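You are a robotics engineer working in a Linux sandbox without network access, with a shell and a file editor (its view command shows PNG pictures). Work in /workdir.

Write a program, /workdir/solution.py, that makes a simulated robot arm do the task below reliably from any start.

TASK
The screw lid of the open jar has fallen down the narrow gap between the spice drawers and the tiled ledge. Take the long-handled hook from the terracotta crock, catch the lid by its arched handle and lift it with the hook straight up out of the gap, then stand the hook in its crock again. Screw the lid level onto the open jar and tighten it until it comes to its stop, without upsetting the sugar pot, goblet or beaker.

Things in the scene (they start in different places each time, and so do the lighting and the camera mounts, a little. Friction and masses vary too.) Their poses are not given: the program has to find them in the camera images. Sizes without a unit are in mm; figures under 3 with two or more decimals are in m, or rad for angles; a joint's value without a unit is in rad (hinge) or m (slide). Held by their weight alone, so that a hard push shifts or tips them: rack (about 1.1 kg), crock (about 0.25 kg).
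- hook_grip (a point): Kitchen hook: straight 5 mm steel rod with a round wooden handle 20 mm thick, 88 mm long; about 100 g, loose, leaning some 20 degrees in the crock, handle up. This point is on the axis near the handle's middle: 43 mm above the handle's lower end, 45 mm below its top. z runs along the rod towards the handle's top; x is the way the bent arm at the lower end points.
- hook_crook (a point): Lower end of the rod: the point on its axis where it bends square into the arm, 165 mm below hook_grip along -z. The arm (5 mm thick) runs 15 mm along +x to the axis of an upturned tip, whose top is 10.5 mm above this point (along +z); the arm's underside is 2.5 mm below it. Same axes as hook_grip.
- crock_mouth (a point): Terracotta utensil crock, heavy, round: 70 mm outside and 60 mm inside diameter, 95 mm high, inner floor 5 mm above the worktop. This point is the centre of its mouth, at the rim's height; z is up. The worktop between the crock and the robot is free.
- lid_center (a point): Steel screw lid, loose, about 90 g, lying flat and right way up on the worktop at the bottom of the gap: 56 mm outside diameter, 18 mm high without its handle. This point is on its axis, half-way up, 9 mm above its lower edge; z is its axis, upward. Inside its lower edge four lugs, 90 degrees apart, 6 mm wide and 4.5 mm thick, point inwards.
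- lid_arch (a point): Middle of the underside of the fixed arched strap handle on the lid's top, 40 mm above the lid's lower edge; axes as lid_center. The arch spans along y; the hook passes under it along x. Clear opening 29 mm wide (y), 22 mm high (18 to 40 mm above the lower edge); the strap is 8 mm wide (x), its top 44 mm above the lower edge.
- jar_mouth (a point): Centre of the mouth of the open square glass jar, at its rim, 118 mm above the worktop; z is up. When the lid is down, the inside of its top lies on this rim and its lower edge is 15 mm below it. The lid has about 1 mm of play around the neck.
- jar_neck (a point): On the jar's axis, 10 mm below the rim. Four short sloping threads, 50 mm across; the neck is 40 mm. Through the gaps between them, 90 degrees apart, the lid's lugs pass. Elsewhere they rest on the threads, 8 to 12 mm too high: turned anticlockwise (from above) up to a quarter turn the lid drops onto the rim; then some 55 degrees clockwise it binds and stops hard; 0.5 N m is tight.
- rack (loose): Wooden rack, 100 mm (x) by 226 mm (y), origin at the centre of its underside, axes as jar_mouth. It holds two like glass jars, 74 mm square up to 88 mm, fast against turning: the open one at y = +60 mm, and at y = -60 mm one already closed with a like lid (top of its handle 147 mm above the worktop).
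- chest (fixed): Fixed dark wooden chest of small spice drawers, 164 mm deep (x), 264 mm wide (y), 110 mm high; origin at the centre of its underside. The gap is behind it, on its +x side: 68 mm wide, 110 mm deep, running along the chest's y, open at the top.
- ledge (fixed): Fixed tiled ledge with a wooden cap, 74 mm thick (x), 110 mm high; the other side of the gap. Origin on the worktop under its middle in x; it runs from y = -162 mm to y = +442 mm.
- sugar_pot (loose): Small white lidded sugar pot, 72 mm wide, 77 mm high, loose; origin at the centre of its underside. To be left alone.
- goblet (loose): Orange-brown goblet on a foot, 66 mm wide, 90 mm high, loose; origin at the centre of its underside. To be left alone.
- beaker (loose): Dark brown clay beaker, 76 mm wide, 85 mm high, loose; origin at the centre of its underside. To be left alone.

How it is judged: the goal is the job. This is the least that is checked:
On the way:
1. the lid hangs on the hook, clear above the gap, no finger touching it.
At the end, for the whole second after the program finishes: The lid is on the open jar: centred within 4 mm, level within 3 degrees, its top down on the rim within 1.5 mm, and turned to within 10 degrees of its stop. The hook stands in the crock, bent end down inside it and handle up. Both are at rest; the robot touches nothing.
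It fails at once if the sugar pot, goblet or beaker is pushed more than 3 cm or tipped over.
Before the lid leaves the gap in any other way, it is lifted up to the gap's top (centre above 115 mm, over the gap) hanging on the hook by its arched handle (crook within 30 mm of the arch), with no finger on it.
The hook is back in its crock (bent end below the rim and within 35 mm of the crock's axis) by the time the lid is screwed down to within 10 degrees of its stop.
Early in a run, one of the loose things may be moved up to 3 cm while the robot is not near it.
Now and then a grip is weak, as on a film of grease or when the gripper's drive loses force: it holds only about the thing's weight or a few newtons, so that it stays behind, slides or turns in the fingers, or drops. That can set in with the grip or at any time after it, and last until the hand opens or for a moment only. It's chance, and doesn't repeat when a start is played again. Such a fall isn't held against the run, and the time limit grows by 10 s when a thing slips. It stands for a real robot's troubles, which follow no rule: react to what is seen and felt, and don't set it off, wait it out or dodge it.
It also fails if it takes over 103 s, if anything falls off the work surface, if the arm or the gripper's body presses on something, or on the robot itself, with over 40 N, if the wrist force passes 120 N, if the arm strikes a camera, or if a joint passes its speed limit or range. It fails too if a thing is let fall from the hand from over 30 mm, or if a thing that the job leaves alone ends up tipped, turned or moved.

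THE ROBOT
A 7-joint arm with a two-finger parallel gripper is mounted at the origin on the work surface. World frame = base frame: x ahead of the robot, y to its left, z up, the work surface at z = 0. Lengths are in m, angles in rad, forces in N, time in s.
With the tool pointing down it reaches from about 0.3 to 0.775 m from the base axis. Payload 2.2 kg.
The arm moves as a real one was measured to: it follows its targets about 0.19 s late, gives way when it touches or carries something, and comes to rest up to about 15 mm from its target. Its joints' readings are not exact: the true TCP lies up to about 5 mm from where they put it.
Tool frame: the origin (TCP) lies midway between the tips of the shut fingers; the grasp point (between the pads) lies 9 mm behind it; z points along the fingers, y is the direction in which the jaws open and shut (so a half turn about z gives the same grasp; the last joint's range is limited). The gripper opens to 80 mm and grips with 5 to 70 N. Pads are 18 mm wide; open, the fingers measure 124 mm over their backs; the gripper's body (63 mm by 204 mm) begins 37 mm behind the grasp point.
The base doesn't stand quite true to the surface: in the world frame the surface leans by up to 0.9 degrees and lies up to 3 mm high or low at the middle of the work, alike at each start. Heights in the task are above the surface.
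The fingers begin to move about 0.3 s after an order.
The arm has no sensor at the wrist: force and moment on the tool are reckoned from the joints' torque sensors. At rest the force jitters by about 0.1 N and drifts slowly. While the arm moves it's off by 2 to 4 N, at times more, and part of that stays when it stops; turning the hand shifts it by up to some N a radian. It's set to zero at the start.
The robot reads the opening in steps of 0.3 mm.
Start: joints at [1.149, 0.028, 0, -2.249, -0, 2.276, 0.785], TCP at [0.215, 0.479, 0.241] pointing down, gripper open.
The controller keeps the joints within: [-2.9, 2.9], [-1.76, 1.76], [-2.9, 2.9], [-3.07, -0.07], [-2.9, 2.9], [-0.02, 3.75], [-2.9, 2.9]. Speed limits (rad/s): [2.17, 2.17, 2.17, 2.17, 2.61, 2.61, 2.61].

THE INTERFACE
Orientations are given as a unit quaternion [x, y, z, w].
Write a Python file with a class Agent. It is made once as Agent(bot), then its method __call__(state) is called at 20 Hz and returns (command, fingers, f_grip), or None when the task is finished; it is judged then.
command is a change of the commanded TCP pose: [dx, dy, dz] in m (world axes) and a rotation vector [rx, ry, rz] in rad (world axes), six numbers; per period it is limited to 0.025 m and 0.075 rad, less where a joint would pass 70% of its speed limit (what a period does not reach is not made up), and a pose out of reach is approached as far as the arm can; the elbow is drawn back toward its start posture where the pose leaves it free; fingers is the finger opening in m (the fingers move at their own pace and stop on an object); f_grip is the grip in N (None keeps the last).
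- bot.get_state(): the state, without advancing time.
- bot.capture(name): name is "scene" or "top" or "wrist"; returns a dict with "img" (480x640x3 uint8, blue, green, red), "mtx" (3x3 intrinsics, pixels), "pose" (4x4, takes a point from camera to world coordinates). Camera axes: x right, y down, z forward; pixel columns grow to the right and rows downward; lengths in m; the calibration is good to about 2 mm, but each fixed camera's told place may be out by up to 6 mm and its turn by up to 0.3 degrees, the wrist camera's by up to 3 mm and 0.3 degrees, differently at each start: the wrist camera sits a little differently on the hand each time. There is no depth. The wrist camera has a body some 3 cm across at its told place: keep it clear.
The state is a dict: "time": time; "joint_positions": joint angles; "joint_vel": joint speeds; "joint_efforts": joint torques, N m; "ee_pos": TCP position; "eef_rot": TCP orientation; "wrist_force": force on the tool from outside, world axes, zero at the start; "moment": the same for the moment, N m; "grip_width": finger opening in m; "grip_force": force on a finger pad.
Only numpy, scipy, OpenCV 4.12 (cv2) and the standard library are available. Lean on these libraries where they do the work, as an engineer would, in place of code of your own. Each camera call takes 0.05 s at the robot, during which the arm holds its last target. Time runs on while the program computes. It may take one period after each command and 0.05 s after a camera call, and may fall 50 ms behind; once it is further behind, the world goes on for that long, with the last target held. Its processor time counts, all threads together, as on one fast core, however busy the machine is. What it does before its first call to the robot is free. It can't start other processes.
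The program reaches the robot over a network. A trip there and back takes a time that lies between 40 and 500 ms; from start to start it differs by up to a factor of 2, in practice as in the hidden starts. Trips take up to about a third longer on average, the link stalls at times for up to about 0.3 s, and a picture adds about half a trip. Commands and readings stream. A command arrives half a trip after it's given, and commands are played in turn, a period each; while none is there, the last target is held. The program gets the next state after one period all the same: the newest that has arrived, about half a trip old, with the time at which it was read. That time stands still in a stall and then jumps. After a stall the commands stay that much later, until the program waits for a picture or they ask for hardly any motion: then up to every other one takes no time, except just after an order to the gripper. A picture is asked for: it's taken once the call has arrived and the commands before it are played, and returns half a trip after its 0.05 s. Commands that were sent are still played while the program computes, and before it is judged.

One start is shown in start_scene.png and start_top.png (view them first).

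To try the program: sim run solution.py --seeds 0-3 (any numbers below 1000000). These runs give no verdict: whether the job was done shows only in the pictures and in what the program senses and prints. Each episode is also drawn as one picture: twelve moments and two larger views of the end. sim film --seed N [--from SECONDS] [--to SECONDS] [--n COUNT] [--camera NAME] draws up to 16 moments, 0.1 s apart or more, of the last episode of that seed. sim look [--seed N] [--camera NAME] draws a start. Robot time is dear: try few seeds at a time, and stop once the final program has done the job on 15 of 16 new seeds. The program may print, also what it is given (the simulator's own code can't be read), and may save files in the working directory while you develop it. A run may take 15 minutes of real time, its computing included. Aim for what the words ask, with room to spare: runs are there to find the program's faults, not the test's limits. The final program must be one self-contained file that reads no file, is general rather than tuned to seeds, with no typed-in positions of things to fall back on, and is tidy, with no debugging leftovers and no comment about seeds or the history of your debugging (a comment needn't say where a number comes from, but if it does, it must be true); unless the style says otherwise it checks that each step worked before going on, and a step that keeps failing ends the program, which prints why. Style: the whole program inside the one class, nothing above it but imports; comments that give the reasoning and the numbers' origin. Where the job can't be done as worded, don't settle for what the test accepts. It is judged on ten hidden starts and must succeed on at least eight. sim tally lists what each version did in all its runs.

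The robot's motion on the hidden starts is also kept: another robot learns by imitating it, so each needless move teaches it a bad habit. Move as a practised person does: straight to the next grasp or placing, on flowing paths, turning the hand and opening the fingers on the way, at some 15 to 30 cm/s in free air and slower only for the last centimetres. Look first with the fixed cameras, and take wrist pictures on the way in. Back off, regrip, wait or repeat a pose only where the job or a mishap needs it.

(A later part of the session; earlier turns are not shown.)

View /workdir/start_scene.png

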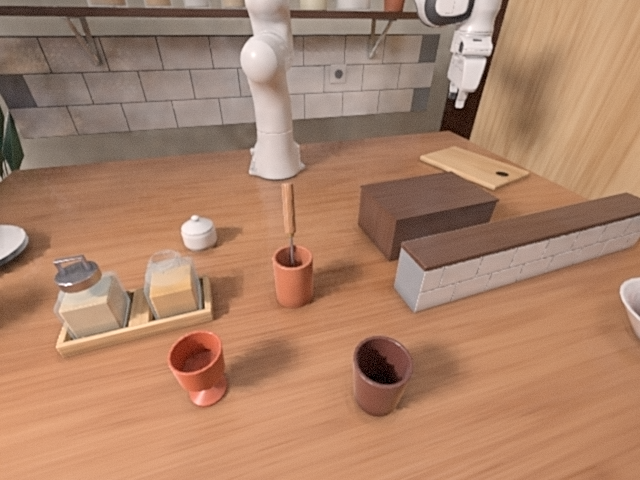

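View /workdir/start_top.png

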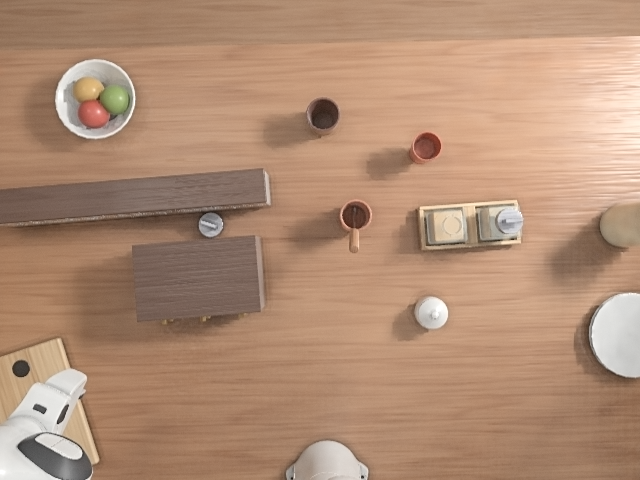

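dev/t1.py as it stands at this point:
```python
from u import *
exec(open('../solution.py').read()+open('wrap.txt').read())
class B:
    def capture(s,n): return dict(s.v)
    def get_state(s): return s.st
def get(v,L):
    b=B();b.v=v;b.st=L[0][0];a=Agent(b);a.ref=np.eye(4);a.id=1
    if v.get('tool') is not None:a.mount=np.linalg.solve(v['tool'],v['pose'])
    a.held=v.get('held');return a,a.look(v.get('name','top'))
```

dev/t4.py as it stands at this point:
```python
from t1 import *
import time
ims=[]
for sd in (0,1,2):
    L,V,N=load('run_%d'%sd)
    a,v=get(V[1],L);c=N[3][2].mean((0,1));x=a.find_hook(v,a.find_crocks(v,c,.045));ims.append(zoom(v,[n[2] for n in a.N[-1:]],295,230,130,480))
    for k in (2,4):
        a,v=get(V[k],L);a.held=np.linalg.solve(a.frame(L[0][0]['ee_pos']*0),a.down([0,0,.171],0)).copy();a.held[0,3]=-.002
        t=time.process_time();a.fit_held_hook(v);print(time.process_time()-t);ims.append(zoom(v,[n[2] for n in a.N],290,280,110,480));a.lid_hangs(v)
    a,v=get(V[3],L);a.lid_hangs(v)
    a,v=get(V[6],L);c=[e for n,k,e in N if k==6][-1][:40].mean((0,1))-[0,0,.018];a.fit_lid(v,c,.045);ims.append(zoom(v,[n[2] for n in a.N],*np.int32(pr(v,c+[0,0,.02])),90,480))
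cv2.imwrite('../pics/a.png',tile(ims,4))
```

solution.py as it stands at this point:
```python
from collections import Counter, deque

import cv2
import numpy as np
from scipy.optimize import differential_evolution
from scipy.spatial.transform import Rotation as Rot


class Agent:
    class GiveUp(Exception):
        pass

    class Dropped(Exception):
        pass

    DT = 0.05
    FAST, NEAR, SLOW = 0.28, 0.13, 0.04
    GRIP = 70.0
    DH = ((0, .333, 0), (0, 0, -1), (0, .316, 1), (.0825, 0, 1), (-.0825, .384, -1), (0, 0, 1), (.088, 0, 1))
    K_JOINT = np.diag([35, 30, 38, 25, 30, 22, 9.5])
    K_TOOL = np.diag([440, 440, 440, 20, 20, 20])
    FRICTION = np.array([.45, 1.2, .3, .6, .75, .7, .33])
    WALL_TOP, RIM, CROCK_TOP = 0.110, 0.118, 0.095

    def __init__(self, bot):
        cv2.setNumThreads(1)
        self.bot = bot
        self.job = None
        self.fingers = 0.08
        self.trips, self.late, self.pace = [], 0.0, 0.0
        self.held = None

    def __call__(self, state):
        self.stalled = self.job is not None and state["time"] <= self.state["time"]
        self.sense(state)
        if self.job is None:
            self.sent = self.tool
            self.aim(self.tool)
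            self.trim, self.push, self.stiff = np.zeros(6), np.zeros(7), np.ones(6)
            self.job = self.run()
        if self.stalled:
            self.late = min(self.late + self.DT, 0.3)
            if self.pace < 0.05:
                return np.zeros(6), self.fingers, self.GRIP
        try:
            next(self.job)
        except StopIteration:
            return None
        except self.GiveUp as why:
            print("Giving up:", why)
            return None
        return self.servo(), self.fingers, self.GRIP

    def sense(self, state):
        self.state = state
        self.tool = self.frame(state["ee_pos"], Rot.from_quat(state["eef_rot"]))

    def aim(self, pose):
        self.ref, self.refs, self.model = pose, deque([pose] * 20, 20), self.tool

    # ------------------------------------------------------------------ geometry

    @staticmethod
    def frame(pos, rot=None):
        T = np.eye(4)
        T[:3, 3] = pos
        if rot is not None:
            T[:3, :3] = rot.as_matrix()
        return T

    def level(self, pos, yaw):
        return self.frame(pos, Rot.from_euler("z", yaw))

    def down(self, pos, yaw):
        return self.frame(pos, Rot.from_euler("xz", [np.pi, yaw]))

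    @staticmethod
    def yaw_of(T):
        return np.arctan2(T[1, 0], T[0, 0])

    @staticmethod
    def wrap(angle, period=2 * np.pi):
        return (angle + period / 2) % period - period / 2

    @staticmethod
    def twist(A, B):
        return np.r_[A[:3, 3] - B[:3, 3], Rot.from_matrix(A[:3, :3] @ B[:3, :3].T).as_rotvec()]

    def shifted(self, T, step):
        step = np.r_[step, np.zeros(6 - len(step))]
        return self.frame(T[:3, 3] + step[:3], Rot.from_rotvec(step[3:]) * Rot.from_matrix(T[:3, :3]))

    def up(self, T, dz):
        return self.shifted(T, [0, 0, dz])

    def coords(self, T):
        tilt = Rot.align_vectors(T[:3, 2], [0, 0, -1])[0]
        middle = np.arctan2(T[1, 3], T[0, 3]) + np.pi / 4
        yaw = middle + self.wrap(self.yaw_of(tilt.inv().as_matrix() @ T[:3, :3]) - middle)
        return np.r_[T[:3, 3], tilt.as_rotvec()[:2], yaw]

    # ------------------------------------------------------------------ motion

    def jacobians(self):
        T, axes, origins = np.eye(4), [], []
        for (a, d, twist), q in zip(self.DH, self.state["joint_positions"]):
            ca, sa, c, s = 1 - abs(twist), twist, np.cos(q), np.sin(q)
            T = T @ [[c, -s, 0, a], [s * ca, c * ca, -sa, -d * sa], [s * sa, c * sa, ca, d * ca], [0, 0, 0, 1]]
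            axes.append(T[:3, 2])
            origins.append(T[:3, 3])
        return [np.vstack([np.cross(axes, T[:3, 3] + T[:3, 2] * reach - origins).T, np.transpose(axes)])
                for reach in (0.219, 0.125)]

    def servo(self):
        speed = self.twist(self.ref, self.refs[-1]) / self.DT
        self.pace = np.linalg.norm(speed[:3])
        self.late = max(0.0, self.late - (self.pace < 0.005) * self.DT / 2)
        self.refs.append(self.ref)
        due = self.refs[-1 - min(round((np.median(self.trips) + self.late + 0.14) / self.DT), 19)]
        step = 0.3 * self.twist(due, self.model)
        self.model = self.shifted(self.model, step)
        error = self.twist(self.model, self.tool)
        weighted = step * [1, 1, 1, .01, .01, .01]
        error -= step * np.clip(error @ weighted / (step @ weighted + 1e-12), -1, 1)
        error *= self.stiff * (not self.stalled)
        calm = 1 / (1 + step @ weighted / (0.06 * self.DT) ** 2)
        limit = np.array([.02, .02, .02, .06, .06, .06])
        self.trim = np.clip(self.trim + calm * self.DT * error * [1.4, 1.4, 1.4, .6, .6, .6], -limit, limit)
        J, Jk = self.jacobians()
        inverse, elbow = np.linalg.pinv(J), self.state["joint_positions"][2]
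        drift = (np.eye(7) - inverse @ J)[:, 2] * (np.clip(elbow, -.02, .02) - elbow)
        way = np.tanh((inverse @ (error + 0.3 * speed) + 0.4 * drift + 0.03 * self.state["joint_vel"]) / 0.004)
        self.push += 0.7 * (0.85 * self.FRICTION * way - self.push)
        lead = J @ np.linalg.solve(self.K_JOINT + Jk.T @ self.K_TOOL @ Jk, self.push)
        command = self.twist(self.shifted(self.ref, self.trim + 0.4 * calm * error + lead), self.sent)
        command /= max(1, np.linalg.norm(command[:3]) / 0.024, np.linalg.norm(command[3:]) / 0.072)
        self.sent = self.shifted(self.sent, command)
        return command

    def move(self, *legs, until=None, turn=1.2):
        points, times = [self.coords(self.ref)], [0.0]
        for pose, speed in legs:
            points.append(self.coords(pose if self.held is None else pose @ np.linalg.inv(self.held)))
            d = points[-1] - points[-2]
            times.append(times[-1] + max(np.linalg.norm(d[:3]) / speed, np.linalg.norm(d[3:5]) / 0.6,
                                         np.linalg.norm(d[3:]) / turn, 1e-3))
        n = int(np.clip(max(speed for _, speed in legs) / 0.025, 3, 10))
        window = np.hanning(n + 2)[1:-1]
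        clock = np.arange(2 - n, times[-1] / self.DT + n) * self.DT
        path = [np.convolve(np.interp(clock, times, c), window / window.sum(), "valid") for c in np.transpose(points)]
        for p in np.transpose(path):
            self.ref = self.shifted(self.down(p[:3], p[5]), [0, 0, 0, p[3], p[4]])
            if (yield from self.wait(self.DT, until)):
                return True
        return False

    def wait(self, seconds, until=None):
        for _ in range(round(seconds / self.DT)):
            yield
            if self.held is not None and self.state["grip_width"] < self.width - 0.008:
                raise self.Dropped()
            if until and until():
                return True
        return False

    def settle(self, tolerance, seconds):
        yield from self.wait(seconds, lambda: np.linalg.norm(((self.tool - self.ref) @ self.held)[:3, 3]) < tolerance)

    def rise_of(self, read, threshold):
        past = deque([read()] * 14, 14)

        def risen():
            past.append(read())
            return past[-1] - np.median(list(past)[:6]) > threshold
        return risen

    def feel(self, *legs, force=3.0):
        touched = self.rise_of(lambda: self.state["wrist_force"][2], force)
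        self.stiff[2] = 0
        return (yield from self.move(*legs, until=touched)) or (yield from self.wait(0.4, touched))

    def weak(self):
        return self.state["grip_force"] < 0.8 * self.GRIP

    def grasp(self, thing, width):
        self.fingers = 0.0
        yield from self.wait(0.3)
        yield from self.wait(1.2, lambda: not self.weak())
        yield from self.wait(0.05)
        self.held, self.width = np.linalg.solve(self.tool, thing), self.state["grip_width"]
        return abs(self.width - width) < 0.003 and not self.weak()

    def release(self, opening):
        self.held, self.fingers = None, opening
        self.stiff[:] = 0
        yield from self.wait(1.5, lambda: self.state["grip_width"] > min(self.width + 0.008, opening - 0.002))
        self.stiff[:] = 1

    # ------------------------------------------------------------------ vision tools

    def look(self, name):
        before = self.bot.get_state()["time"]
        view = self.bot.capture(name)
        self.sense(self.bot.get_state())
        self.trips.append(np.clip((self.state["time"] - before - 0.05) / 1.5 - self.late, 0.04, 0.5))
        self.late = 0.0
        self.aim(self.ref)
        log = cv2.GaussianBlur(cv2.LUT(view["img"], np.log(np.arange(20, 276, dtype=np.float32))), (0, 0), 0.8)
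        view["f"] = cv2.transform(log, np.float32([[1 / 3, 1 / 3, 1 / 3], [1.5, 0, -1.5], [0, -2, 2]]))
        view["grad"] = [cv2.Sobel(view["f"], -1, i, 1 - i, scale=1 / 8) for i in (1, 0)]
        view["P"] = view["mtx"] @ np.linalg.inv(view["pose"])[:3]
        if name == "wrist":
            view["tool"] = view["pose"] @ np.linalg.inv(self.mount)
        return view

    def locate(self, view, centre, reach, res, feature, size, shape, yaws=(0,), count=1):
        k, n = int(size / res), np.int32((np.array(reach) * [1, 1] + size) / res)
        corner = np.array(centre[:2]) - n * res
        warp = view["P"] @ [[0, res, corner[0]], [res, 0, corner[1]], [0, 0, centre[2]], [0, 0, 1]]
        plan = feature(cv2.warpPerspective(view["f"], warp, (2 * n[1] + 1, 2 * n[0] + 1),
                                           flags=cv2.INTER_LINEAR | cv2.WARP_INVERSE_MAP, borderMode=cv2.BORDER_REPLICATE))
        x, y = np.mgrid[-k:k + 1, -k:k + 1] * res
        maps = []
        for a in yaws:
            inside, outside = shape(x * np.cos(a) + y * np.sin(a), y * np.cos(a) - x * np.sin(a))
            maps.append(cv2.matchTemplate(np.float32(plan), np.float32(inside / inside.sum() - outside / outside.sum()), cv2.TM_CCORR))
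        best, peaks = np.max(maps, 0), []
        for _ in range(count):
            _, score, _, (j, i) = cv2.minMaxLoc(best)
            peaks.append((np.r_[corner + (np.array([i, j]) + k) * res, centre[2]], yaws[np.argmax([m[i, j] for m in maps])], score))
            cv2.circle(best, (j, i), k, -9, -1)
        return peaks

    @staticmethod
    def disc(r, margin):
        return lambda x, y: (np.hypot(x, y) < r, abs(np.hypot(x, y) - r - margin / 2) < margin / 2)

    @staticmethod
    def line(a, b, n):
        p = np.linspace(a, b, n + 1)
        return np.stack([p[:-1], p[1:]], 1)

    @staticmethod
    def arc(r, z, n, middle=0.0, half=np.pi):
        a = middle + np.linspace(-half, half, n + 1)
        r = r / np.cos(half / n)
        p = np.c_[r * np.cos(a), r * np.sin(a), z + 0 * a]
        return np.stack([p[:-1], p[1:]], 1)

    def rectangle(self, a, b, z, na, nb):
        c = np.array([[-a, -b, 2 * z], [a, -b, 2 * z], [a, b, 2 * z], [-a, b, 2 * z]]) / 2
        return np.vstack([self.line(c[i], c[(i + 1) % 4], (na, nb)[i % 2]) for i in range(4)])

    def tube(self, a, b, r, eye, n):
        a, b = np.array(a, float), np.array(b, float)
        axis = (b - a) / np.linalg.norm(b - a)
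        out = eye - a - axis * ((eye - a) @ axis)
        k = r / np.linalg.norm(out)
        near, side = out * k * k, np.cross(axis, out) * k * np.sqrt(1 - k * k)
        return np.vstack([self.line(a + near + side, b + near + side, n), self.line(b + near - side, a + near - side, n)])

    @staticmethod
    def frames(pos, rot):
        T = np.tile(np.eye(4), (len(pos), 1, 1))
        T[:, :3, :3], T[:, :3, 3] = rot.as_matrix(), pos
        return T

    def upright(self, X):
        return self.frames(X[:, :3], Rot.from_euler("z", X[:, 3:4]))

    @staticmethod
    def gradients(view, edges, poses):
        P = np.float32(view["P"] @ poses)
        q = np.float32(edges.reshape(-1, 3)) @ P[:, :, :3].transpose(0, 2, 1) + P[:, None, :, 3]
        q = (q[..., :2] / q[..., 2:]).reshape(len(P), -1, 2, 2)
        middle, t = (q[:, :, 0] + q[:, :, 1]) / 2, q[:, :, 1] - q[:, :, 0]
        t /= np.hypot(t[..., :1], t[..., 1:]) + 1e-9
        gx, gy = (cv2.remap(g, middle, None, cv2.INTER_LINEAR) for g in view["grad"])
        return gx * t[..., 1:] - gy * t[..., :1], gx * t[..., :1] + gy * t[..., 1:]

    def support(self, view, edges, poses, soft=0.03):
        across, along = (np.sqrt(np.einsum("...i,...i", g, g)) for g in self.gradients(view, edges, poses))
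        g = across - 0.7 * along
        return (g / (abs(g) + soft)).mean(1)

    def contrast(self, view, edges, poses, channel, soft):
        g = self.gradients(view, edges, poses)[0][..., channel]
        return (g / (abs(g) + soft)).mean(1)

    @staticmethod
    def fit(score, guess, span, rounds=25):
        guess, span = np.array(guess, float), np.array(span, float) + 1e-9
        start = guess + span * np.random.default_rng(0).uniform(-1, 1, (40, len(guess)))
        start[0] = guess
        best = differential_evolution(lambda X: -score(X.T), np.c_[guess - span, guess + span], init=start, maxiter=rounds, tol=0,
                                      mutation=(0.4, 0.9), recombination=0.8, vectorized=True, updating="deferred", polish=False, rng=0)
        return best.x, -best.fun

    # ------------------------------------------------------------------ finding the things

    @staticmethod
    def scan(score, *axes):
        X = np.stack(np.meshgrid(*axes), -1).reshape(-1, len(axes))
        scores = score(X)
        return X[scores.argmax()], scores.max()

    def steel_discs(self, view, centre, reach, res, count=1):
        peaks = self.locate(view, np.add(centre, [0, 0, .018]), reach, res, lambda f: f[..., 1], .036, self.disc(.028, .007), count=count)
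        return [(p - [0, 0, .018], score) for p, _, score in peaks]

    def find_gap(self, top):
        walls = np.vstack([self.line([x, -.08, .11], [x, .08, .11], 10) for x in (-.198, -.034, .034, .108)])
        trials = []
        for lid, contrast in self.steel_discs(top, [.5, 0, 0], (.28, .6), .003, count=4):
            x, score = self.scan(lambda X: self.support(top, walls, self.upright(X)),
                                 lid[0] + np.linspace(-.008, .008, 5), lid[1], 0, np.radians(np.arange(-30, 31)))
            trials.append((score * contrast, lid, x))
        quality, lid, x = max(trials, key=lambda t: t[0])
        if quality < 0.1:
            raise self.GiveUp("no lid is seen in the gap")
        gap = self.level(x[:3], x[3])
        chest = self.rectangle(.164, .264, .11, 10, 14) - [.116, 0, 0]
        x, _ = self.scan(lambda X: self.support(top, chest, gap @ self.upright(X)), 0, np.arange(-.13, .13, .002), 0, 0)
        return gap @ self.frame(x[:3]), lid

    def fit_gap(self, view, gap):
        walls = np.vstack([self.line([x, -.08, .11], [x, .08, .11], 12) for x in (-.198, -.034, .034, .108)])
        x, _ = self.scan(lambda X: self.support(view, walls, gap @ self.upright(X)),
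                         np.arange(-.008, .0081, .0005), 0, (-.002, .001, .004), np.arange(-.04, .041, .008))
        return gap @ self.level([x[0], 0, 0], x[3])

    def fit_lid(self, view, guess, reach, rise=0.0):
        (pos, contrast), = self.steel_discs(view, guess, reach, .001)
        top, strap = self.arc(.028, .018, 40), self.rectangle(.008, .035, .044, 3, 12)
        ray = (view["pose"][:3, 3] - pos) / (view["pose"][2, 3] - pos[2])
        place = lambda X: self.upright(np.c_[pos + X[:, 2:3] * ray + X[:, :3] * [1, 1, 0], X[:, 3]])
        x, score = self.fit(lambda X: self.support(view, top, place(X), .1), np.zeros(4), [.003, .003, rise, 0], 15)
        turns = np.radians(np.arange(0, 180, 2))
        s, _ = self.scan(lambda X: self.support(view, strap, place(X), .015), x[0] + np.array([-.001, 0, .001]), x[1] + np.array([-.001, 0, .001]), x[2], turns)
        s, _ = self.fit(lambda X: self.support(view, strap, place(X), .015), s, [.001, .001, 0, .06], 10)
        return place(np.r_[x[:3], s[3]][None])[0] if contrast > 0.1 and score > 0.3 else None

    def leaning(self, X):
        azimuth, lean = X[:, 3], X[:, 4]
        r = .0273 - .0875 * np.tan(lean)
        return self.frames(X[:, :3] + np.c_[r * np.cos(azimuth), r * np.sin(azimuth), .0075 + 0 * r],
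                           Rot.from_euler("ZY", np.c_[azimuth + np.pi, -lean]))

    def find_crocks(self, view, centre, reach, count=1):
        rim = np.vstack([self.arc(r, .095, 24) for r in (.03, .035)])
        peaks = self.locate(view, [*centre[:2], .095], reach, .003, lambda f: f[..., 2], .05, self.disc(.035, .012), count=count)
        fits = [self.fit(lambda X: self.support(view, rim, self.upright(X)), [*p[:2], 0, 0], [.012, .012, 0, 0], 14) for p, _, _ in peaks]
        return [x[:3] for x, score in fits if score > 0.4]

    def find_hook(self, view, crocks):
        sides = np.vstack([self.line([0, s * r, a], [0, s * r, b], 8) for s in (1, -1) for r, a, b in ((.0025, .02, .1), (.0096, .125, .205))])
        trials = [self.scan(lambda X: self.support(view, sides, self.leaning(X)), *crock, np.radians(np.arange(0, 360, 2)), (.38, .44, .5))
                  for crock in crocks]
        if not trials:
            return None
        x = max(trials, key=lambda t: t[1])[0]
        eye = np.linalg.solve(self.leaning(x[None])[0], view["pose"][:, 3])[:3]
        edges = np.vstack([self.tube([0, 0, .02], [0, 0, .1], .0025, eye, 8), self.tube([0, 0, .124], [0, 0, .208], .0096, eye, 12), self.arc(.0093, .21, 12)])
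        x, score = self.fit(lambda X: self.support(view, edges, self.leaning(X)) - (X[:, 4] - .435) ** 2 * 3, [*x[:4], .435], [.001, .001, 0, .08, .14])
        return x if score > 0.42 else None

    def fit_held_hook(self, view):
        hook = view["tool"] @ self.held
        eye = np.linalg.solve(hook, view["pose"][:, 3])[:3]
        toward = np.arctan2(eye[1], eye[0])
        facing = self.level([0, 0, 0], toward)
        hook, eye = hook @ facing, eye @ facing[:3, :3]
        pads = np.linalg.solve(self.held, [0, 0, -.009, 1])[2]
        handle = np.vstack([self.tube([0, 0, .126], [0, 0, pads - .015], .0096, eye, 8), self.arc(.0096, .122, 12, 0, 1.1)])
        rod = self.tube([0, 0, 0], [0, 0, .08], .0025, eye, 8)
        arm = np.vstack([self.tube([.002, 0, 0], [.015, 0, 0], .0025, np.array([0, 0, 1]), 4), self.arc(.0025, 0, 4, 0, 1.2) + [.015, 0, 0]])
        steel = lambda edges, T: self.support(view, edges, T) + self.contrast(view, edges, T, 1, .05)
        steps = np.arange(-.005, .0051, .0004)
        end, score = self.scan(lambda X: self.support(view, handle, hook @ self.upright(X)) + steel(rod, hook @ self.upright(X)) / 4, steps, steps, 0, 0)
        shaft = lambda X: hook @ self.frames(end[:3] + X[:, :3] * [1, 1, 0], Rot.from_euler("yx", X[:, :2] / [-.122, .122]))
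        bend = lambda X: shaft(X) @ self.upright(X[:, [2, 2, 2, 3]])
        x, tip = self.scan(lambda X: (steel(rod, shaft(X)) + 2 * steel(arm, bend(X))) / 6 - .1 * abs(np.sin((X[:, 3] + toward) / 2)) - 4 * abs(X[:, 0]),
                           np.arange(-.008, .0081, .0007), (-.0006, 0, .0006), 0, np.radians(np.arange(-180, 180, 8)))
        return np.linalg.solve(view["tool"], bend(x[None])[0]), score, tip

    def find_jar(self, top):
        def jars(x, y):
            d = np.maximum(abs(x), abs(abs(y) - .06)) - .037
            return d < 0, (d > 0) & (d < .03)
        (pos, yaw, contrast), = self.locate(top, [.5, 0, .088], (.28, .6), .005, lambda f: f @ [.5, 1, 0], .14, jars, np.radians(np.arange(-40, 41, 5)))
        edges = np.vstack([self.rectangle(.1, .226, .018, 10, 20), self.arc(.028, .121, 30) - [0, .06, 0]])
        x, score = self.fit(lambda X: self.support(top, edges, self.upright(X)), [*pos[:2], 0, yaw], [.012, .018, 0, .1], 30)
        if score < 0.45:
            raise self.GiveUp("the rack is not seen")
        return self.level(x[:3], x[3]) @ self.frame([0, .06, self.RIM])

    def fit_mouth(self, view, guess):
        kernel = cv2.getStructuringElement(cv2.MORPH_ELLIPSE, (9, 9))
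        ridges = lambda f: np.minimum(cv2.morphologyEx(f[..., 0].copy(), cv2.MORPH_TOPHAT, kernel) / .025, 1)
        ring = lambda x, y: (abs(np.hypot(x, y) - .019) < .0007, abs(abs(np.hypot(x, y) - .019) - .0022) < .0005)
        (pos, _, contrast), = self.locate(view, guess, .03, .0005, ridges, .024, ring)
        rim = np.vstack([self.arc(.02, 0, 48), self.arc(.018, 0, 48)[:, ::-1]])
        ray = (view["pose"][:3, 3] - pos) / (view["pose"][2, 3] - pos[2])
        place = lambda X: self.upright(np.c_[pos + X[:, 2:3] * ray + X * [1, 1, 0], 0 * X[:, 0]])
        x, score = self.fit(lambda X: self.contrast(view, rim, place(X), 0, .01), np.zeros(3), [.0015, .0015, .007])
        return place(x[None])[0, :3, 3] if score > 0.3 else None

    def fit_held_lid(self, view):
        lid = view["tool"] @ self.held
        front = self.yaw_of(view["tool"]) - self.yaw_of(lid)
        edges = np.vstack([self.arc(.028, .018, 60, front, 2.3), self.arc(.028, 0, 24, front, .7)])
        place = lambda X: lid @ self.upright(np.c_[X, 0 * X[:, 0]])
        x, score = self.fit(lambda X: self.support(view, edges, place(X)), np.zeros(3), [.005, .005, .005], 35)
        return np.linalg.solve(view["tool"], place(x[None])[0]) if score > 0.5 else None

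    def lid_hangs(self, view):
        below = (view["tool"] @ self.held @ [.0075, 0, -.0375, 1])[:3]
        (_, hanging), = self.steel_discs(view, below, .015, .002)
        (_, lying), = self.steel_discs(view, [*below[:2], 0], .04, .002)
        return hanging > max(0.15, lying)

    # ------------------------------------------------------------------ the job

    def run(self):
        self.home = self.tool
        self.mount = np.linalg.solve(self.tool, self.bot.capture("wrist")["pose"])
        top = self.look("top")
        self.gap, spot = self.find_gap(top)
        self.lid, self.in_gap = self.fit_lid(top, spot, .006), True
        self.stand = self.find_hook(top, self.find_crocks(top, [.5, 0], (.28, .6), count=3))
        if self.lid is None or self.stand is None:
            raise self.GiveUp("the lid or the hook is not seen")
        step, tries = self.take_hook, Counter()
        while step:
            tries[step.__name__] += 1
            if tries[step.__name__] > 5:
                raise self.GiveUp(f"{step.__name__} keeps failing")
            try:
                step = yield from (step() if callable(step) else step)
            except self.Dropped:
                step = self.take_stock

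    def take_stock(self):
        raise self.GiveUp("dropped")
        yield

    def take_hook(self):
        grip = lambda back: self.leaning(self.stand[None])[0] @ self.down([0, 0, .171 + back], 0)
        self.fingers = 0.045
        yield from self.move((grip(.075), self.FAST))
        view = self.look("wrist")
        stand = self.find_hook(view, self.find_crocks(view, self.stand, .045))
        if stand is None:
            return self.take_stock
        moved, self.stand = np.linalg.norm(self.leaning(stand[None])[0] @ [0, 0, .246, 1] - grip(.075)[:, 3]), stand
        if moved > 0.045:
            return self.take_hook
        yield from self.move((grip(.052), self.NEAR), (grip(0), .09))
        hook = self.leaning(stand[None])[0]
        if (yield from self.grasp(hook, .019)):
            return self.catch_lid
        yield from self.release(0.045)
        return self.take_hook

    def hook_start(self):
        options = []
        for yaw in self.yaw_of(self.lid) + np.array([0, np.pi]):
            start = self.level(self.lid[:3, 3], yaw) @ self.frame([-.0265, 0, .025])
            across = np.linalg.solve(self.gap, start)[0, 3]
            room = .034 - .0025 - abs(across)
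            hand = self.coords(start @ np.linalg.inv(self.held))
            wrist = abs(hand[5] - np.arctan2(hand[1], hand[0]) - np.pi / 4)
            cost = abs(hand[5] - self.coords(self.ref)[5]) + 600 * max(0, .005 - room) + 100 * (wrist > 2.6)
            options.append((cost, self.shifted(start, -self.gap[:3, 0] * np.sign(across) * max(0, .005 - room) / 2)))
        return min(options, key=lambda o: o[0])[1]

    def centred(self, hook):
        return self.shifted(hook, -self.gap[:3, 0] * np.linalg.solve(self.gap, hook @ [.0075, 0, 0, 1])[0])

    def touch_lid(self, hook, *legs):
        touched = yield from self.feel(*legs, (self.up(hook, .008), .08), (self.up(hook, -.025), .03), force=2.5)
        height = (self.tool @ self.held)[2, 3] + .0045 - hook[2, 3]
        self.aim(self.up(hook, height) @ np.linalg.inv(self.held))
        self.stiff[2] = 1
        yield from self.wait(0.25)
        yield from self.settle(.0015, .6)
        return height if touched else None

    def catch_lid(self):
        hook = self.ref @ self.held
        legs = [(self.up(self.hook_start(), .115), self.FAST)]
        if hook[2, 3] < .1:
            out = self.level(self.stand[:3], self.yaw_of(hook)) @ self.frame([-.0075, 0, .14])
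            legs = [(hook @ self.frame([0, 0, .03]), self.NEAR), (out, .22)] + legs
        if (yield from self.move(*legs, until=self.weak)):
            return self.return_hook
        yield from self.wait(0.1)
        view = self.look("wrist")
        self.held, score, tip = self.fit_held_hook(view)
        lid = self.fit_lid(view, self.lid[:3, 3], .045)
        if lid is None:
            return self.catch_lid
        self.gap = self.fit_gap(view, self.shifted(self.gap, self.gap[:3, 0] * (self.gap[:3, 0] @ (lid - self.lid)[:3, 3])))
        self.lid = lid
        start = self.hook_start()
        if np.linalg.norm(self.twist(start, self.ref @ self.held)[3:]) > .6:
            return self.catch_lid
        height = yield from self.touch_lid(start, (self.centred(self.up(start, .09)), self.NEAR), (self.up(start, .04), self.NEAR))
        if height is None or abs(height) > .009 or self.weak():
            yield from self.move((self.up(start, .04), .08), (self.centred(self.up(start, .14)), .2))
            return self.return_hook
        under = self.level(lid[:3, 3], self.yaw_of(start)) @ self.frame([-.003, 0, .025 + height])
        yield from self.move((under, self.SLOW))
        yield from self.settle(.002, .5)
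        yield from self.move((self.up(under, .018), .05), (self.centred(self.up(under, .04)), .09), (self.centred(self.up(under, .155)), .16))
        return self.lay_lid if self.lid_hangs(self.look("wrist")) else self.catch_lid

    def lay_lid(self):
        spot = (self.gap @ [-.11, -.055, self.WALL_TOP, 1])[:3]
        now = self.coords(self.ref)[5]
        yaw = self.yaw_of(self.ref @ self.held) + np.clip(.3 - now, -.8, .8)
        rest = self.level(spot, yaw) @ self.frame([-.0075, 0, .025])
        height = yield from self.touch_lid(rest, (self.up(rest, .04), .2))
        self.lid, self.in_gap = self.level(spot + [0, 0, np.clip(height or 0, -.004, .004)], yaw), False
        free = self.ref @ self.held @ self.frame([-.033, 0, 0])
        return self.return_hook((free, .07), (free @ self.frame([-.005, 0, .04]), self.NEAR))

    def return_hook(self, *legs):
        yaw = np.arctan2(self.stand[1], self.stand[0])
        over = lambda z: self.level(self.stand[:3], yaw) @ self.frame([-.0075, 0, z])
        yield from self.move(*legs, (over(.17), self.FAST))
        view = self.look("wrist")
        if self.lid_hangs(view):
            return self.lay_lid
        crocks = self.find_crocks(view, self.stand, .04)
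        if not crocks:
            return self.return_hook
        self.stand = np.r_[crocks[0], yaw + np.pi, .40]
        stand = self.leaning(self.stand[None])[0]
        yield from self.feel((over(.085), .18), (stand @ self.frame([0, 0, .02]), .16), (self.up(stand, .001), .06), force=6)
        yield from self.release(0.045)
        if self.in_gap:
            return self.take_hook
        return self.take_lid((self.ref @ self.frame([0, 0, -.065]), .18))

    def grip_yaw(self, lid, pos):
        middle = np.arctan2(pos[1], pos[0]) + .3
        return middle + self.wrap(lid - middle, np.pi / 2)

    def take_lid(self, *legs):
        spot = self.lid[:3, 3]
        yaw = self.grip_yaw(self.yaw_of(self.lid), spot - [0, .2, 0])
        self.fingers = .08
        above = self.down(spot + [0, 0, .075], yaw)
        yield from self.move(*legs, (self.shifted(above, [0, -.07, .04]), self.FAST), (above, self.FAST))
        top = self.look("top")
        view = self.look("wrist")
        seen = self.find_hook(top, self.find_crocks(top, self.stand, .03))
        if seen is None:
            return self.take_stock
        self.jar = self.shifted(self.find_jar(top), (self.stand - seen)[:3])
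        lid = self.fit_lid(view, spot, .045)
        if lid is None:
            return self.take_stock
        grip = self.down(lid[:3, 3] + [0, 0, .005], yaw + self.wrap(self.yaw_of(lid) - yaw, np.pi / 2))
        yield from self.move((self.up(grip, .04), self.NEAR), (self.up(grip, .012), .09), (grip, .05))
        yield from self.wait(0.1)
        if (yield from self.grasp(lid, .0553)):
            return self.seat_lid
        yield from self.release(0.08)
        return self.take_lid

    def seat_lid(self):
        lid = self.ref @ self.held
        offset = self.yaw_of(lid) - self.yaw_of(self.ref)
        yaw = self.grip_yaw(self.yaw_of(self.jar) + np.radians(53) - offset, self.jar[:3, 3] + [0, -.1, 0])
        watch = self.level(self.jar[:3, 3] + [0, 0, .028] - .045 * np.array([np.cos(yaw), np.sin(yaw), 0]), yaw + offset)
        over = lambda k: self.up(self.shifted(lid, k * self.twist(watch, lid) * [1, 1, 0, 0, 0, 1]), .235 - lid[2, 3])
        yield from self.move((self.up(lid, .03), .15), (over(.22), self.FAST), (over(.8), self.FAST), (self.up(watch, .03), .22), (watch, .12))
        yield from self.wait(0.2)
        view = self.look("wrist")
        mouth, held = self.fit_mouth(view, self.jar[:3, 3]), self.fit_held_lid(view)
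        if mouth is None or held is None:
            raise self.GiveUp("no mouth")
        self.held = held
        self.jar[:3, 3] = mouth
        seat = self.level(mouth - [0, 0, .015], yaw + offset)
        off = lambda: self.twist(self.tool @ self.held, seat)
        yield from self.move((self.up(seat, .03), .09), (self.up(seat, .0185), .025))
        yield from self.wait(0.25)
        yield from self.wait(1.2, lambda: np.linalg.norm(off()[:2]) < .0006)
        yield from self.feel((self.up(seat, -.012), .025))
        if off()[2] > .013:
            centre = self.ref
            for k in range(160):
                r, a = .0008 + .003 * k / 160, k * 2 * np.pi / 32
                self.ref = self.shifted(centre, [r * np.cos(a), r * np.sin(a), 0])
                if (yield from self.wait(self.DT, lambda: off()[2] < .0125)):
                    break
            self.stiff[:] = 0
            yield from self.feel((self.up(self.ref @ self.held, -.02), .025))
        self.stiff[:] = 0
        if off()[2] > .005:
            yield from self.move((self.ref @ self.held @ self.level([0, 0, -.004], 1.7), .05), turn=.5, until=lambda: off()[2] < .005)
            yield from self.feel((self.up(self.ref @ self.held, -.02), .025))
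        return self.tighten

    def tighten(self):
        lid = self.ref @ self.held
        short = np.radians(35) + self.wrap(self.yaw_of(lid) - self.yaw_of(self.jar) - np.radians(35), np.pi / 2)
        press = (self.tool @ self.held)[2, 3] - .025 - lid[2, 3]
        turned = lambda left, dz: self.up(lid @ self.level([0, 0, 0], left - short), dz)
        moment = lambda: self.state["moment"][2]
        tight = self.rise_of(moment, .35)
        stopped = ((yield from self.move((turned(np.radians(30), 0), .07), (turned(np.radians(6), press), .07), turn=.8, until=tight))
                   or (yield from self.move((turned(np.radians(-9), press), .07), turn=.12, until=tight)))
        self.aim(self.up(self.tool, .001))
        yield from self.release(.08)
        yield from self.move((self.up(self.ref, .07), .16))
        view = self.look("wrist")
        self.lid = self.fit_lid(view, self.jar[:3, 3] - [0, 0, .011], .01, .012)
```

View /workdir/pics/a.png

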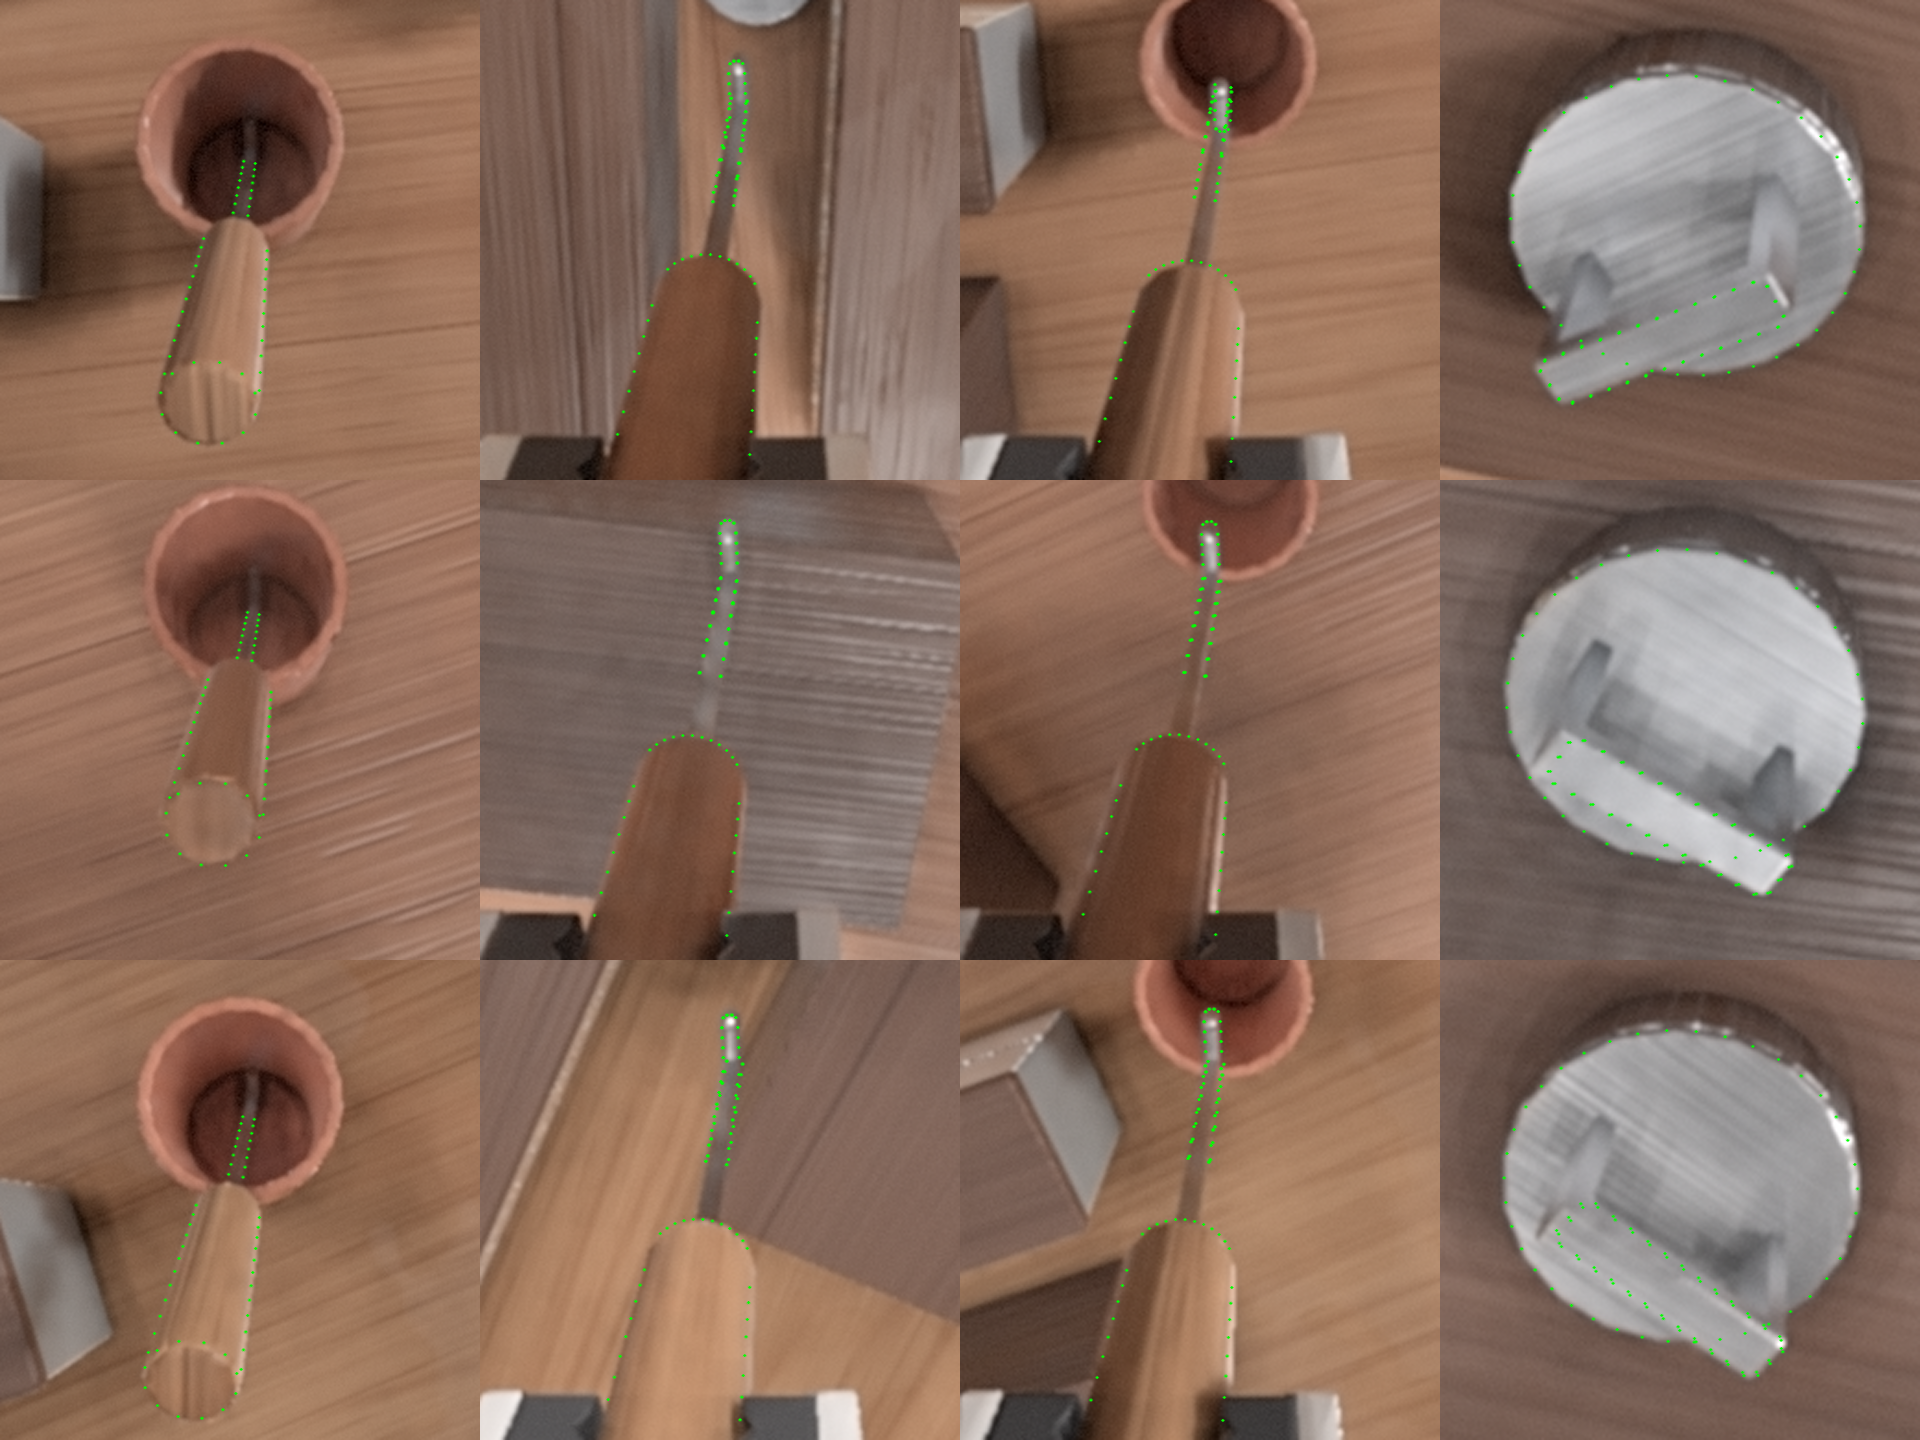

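```bash
cd /workdir; python3 - <<'E'
s=open('solution.py').read()
i=s.index("        x, tip = self.scan(");j=s.index("        return np.linalg.solve(view[\"tool\"], bend")
s=s[:i]+'''        x, tip = self.scan(lambda X: (steel(rod, shaft(X)) + steel(arm, bend(X)) + self.contrast(view, nose, bend(X), 1, .1) * 2) / 6 - .3 * abs(np.sin((X[:, 3] + toward) / 2)),
                           np.arange(-.008, .0081, .0005), (-.0007, 0, .0007), 0, np.radians(np.arange(-180, 180, 10)) - toward)
'''+s[j:]
s=s.replace('''        arm = np.vstack([self.tube([.002, 0, 0], [.015, 0, 0], .0025, np.array([0, 0, 1]), 4), self.arc(.0025, 0, 4, 0, 1.2) + [.015, 0, 0]])
''','''        arm = self.tube([.002, 0, 0], [.015, 0, 0], .0025, np.array([0, 0, 1]), 4)
        nose = self.arc(.0025, 0, 3, 0, .8) + [.015, 0, 0]
''').replace("self.rectangle(.008, .035","self.rectangle(.008, .036")
open('solution.py','w').write(s)
E
cd dev; cat > t4.py <<'E'
from t1 import *
ims=[];ch=[]
for sd in (0,1,2):
    L,V,N=load('run_%d'%sd)
    for k in (2,4):
        a,v=get(V[k],L);a.held=a.down([-.004,0,.171],0)
        a.fit_held_hook(v);ims.append(zoom(v,[n[2] for n in a.N[-1:]+a.N[-2:-1]+a.N[-4:-3]],297,205,30,320))
        f=v['f'][...,1];w=dict(v);w['img']=cv2.cvtColor(np.uint8(np.clip(220+f*220,0,255)),8);ch.append(zoom(w,[a.N[-1][2]],297,205,30,320))
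cv2.imwrite('../pics/a.png',tile(ims+ch,6))
E
python3 t4.py
```

View /workdir/pics/a.png

```text
0.29   fit_held_hook (<[-0.0124  0.0005  0.171 ] yaw 0.0>, 1.131, 0.6179) 1.13 0.62 <[-0.004  0.     0.171] yaw 0.0>
0.29   fit_held_hook (<[-0.0161  0.0003  0.171 ] yaw -0.0>, 0.8529, 0.4831) 0.85 0.48 <[-0.004  0.     0.171] yaw 0.0>
0.34   fit_held_hook (<[-0.0056 -0.0021  0.171 ] yaw -0.0>, 0.9499, 0.4387) 0.95 0.44 <[-0.004  0.     0.171] yaw 0.0>
0.34   fit_held_hook (<[-0.009  -0.0016  0.171 ] yaw -0.0>, 0.806, 0.5597) 0.81 0.56 <[-0.004  0.     0.171] yaw 0.0>
0.42   fit_held_hook (<[-0.0103 -0.0017  0.171 ] yaw -0.0>, 0.8822, 0.6293) 0.88 0.63 <[-0.004  0.     0.171] yaw 0.0>
0.42   fit_held_hook (<[-0.0083 -0.0009  0.171 ] yaw -0.0>, 0.8256, 0.6232) 0.83 0.62 <[-0.004  0.     0.171] yaw 0.0>
```

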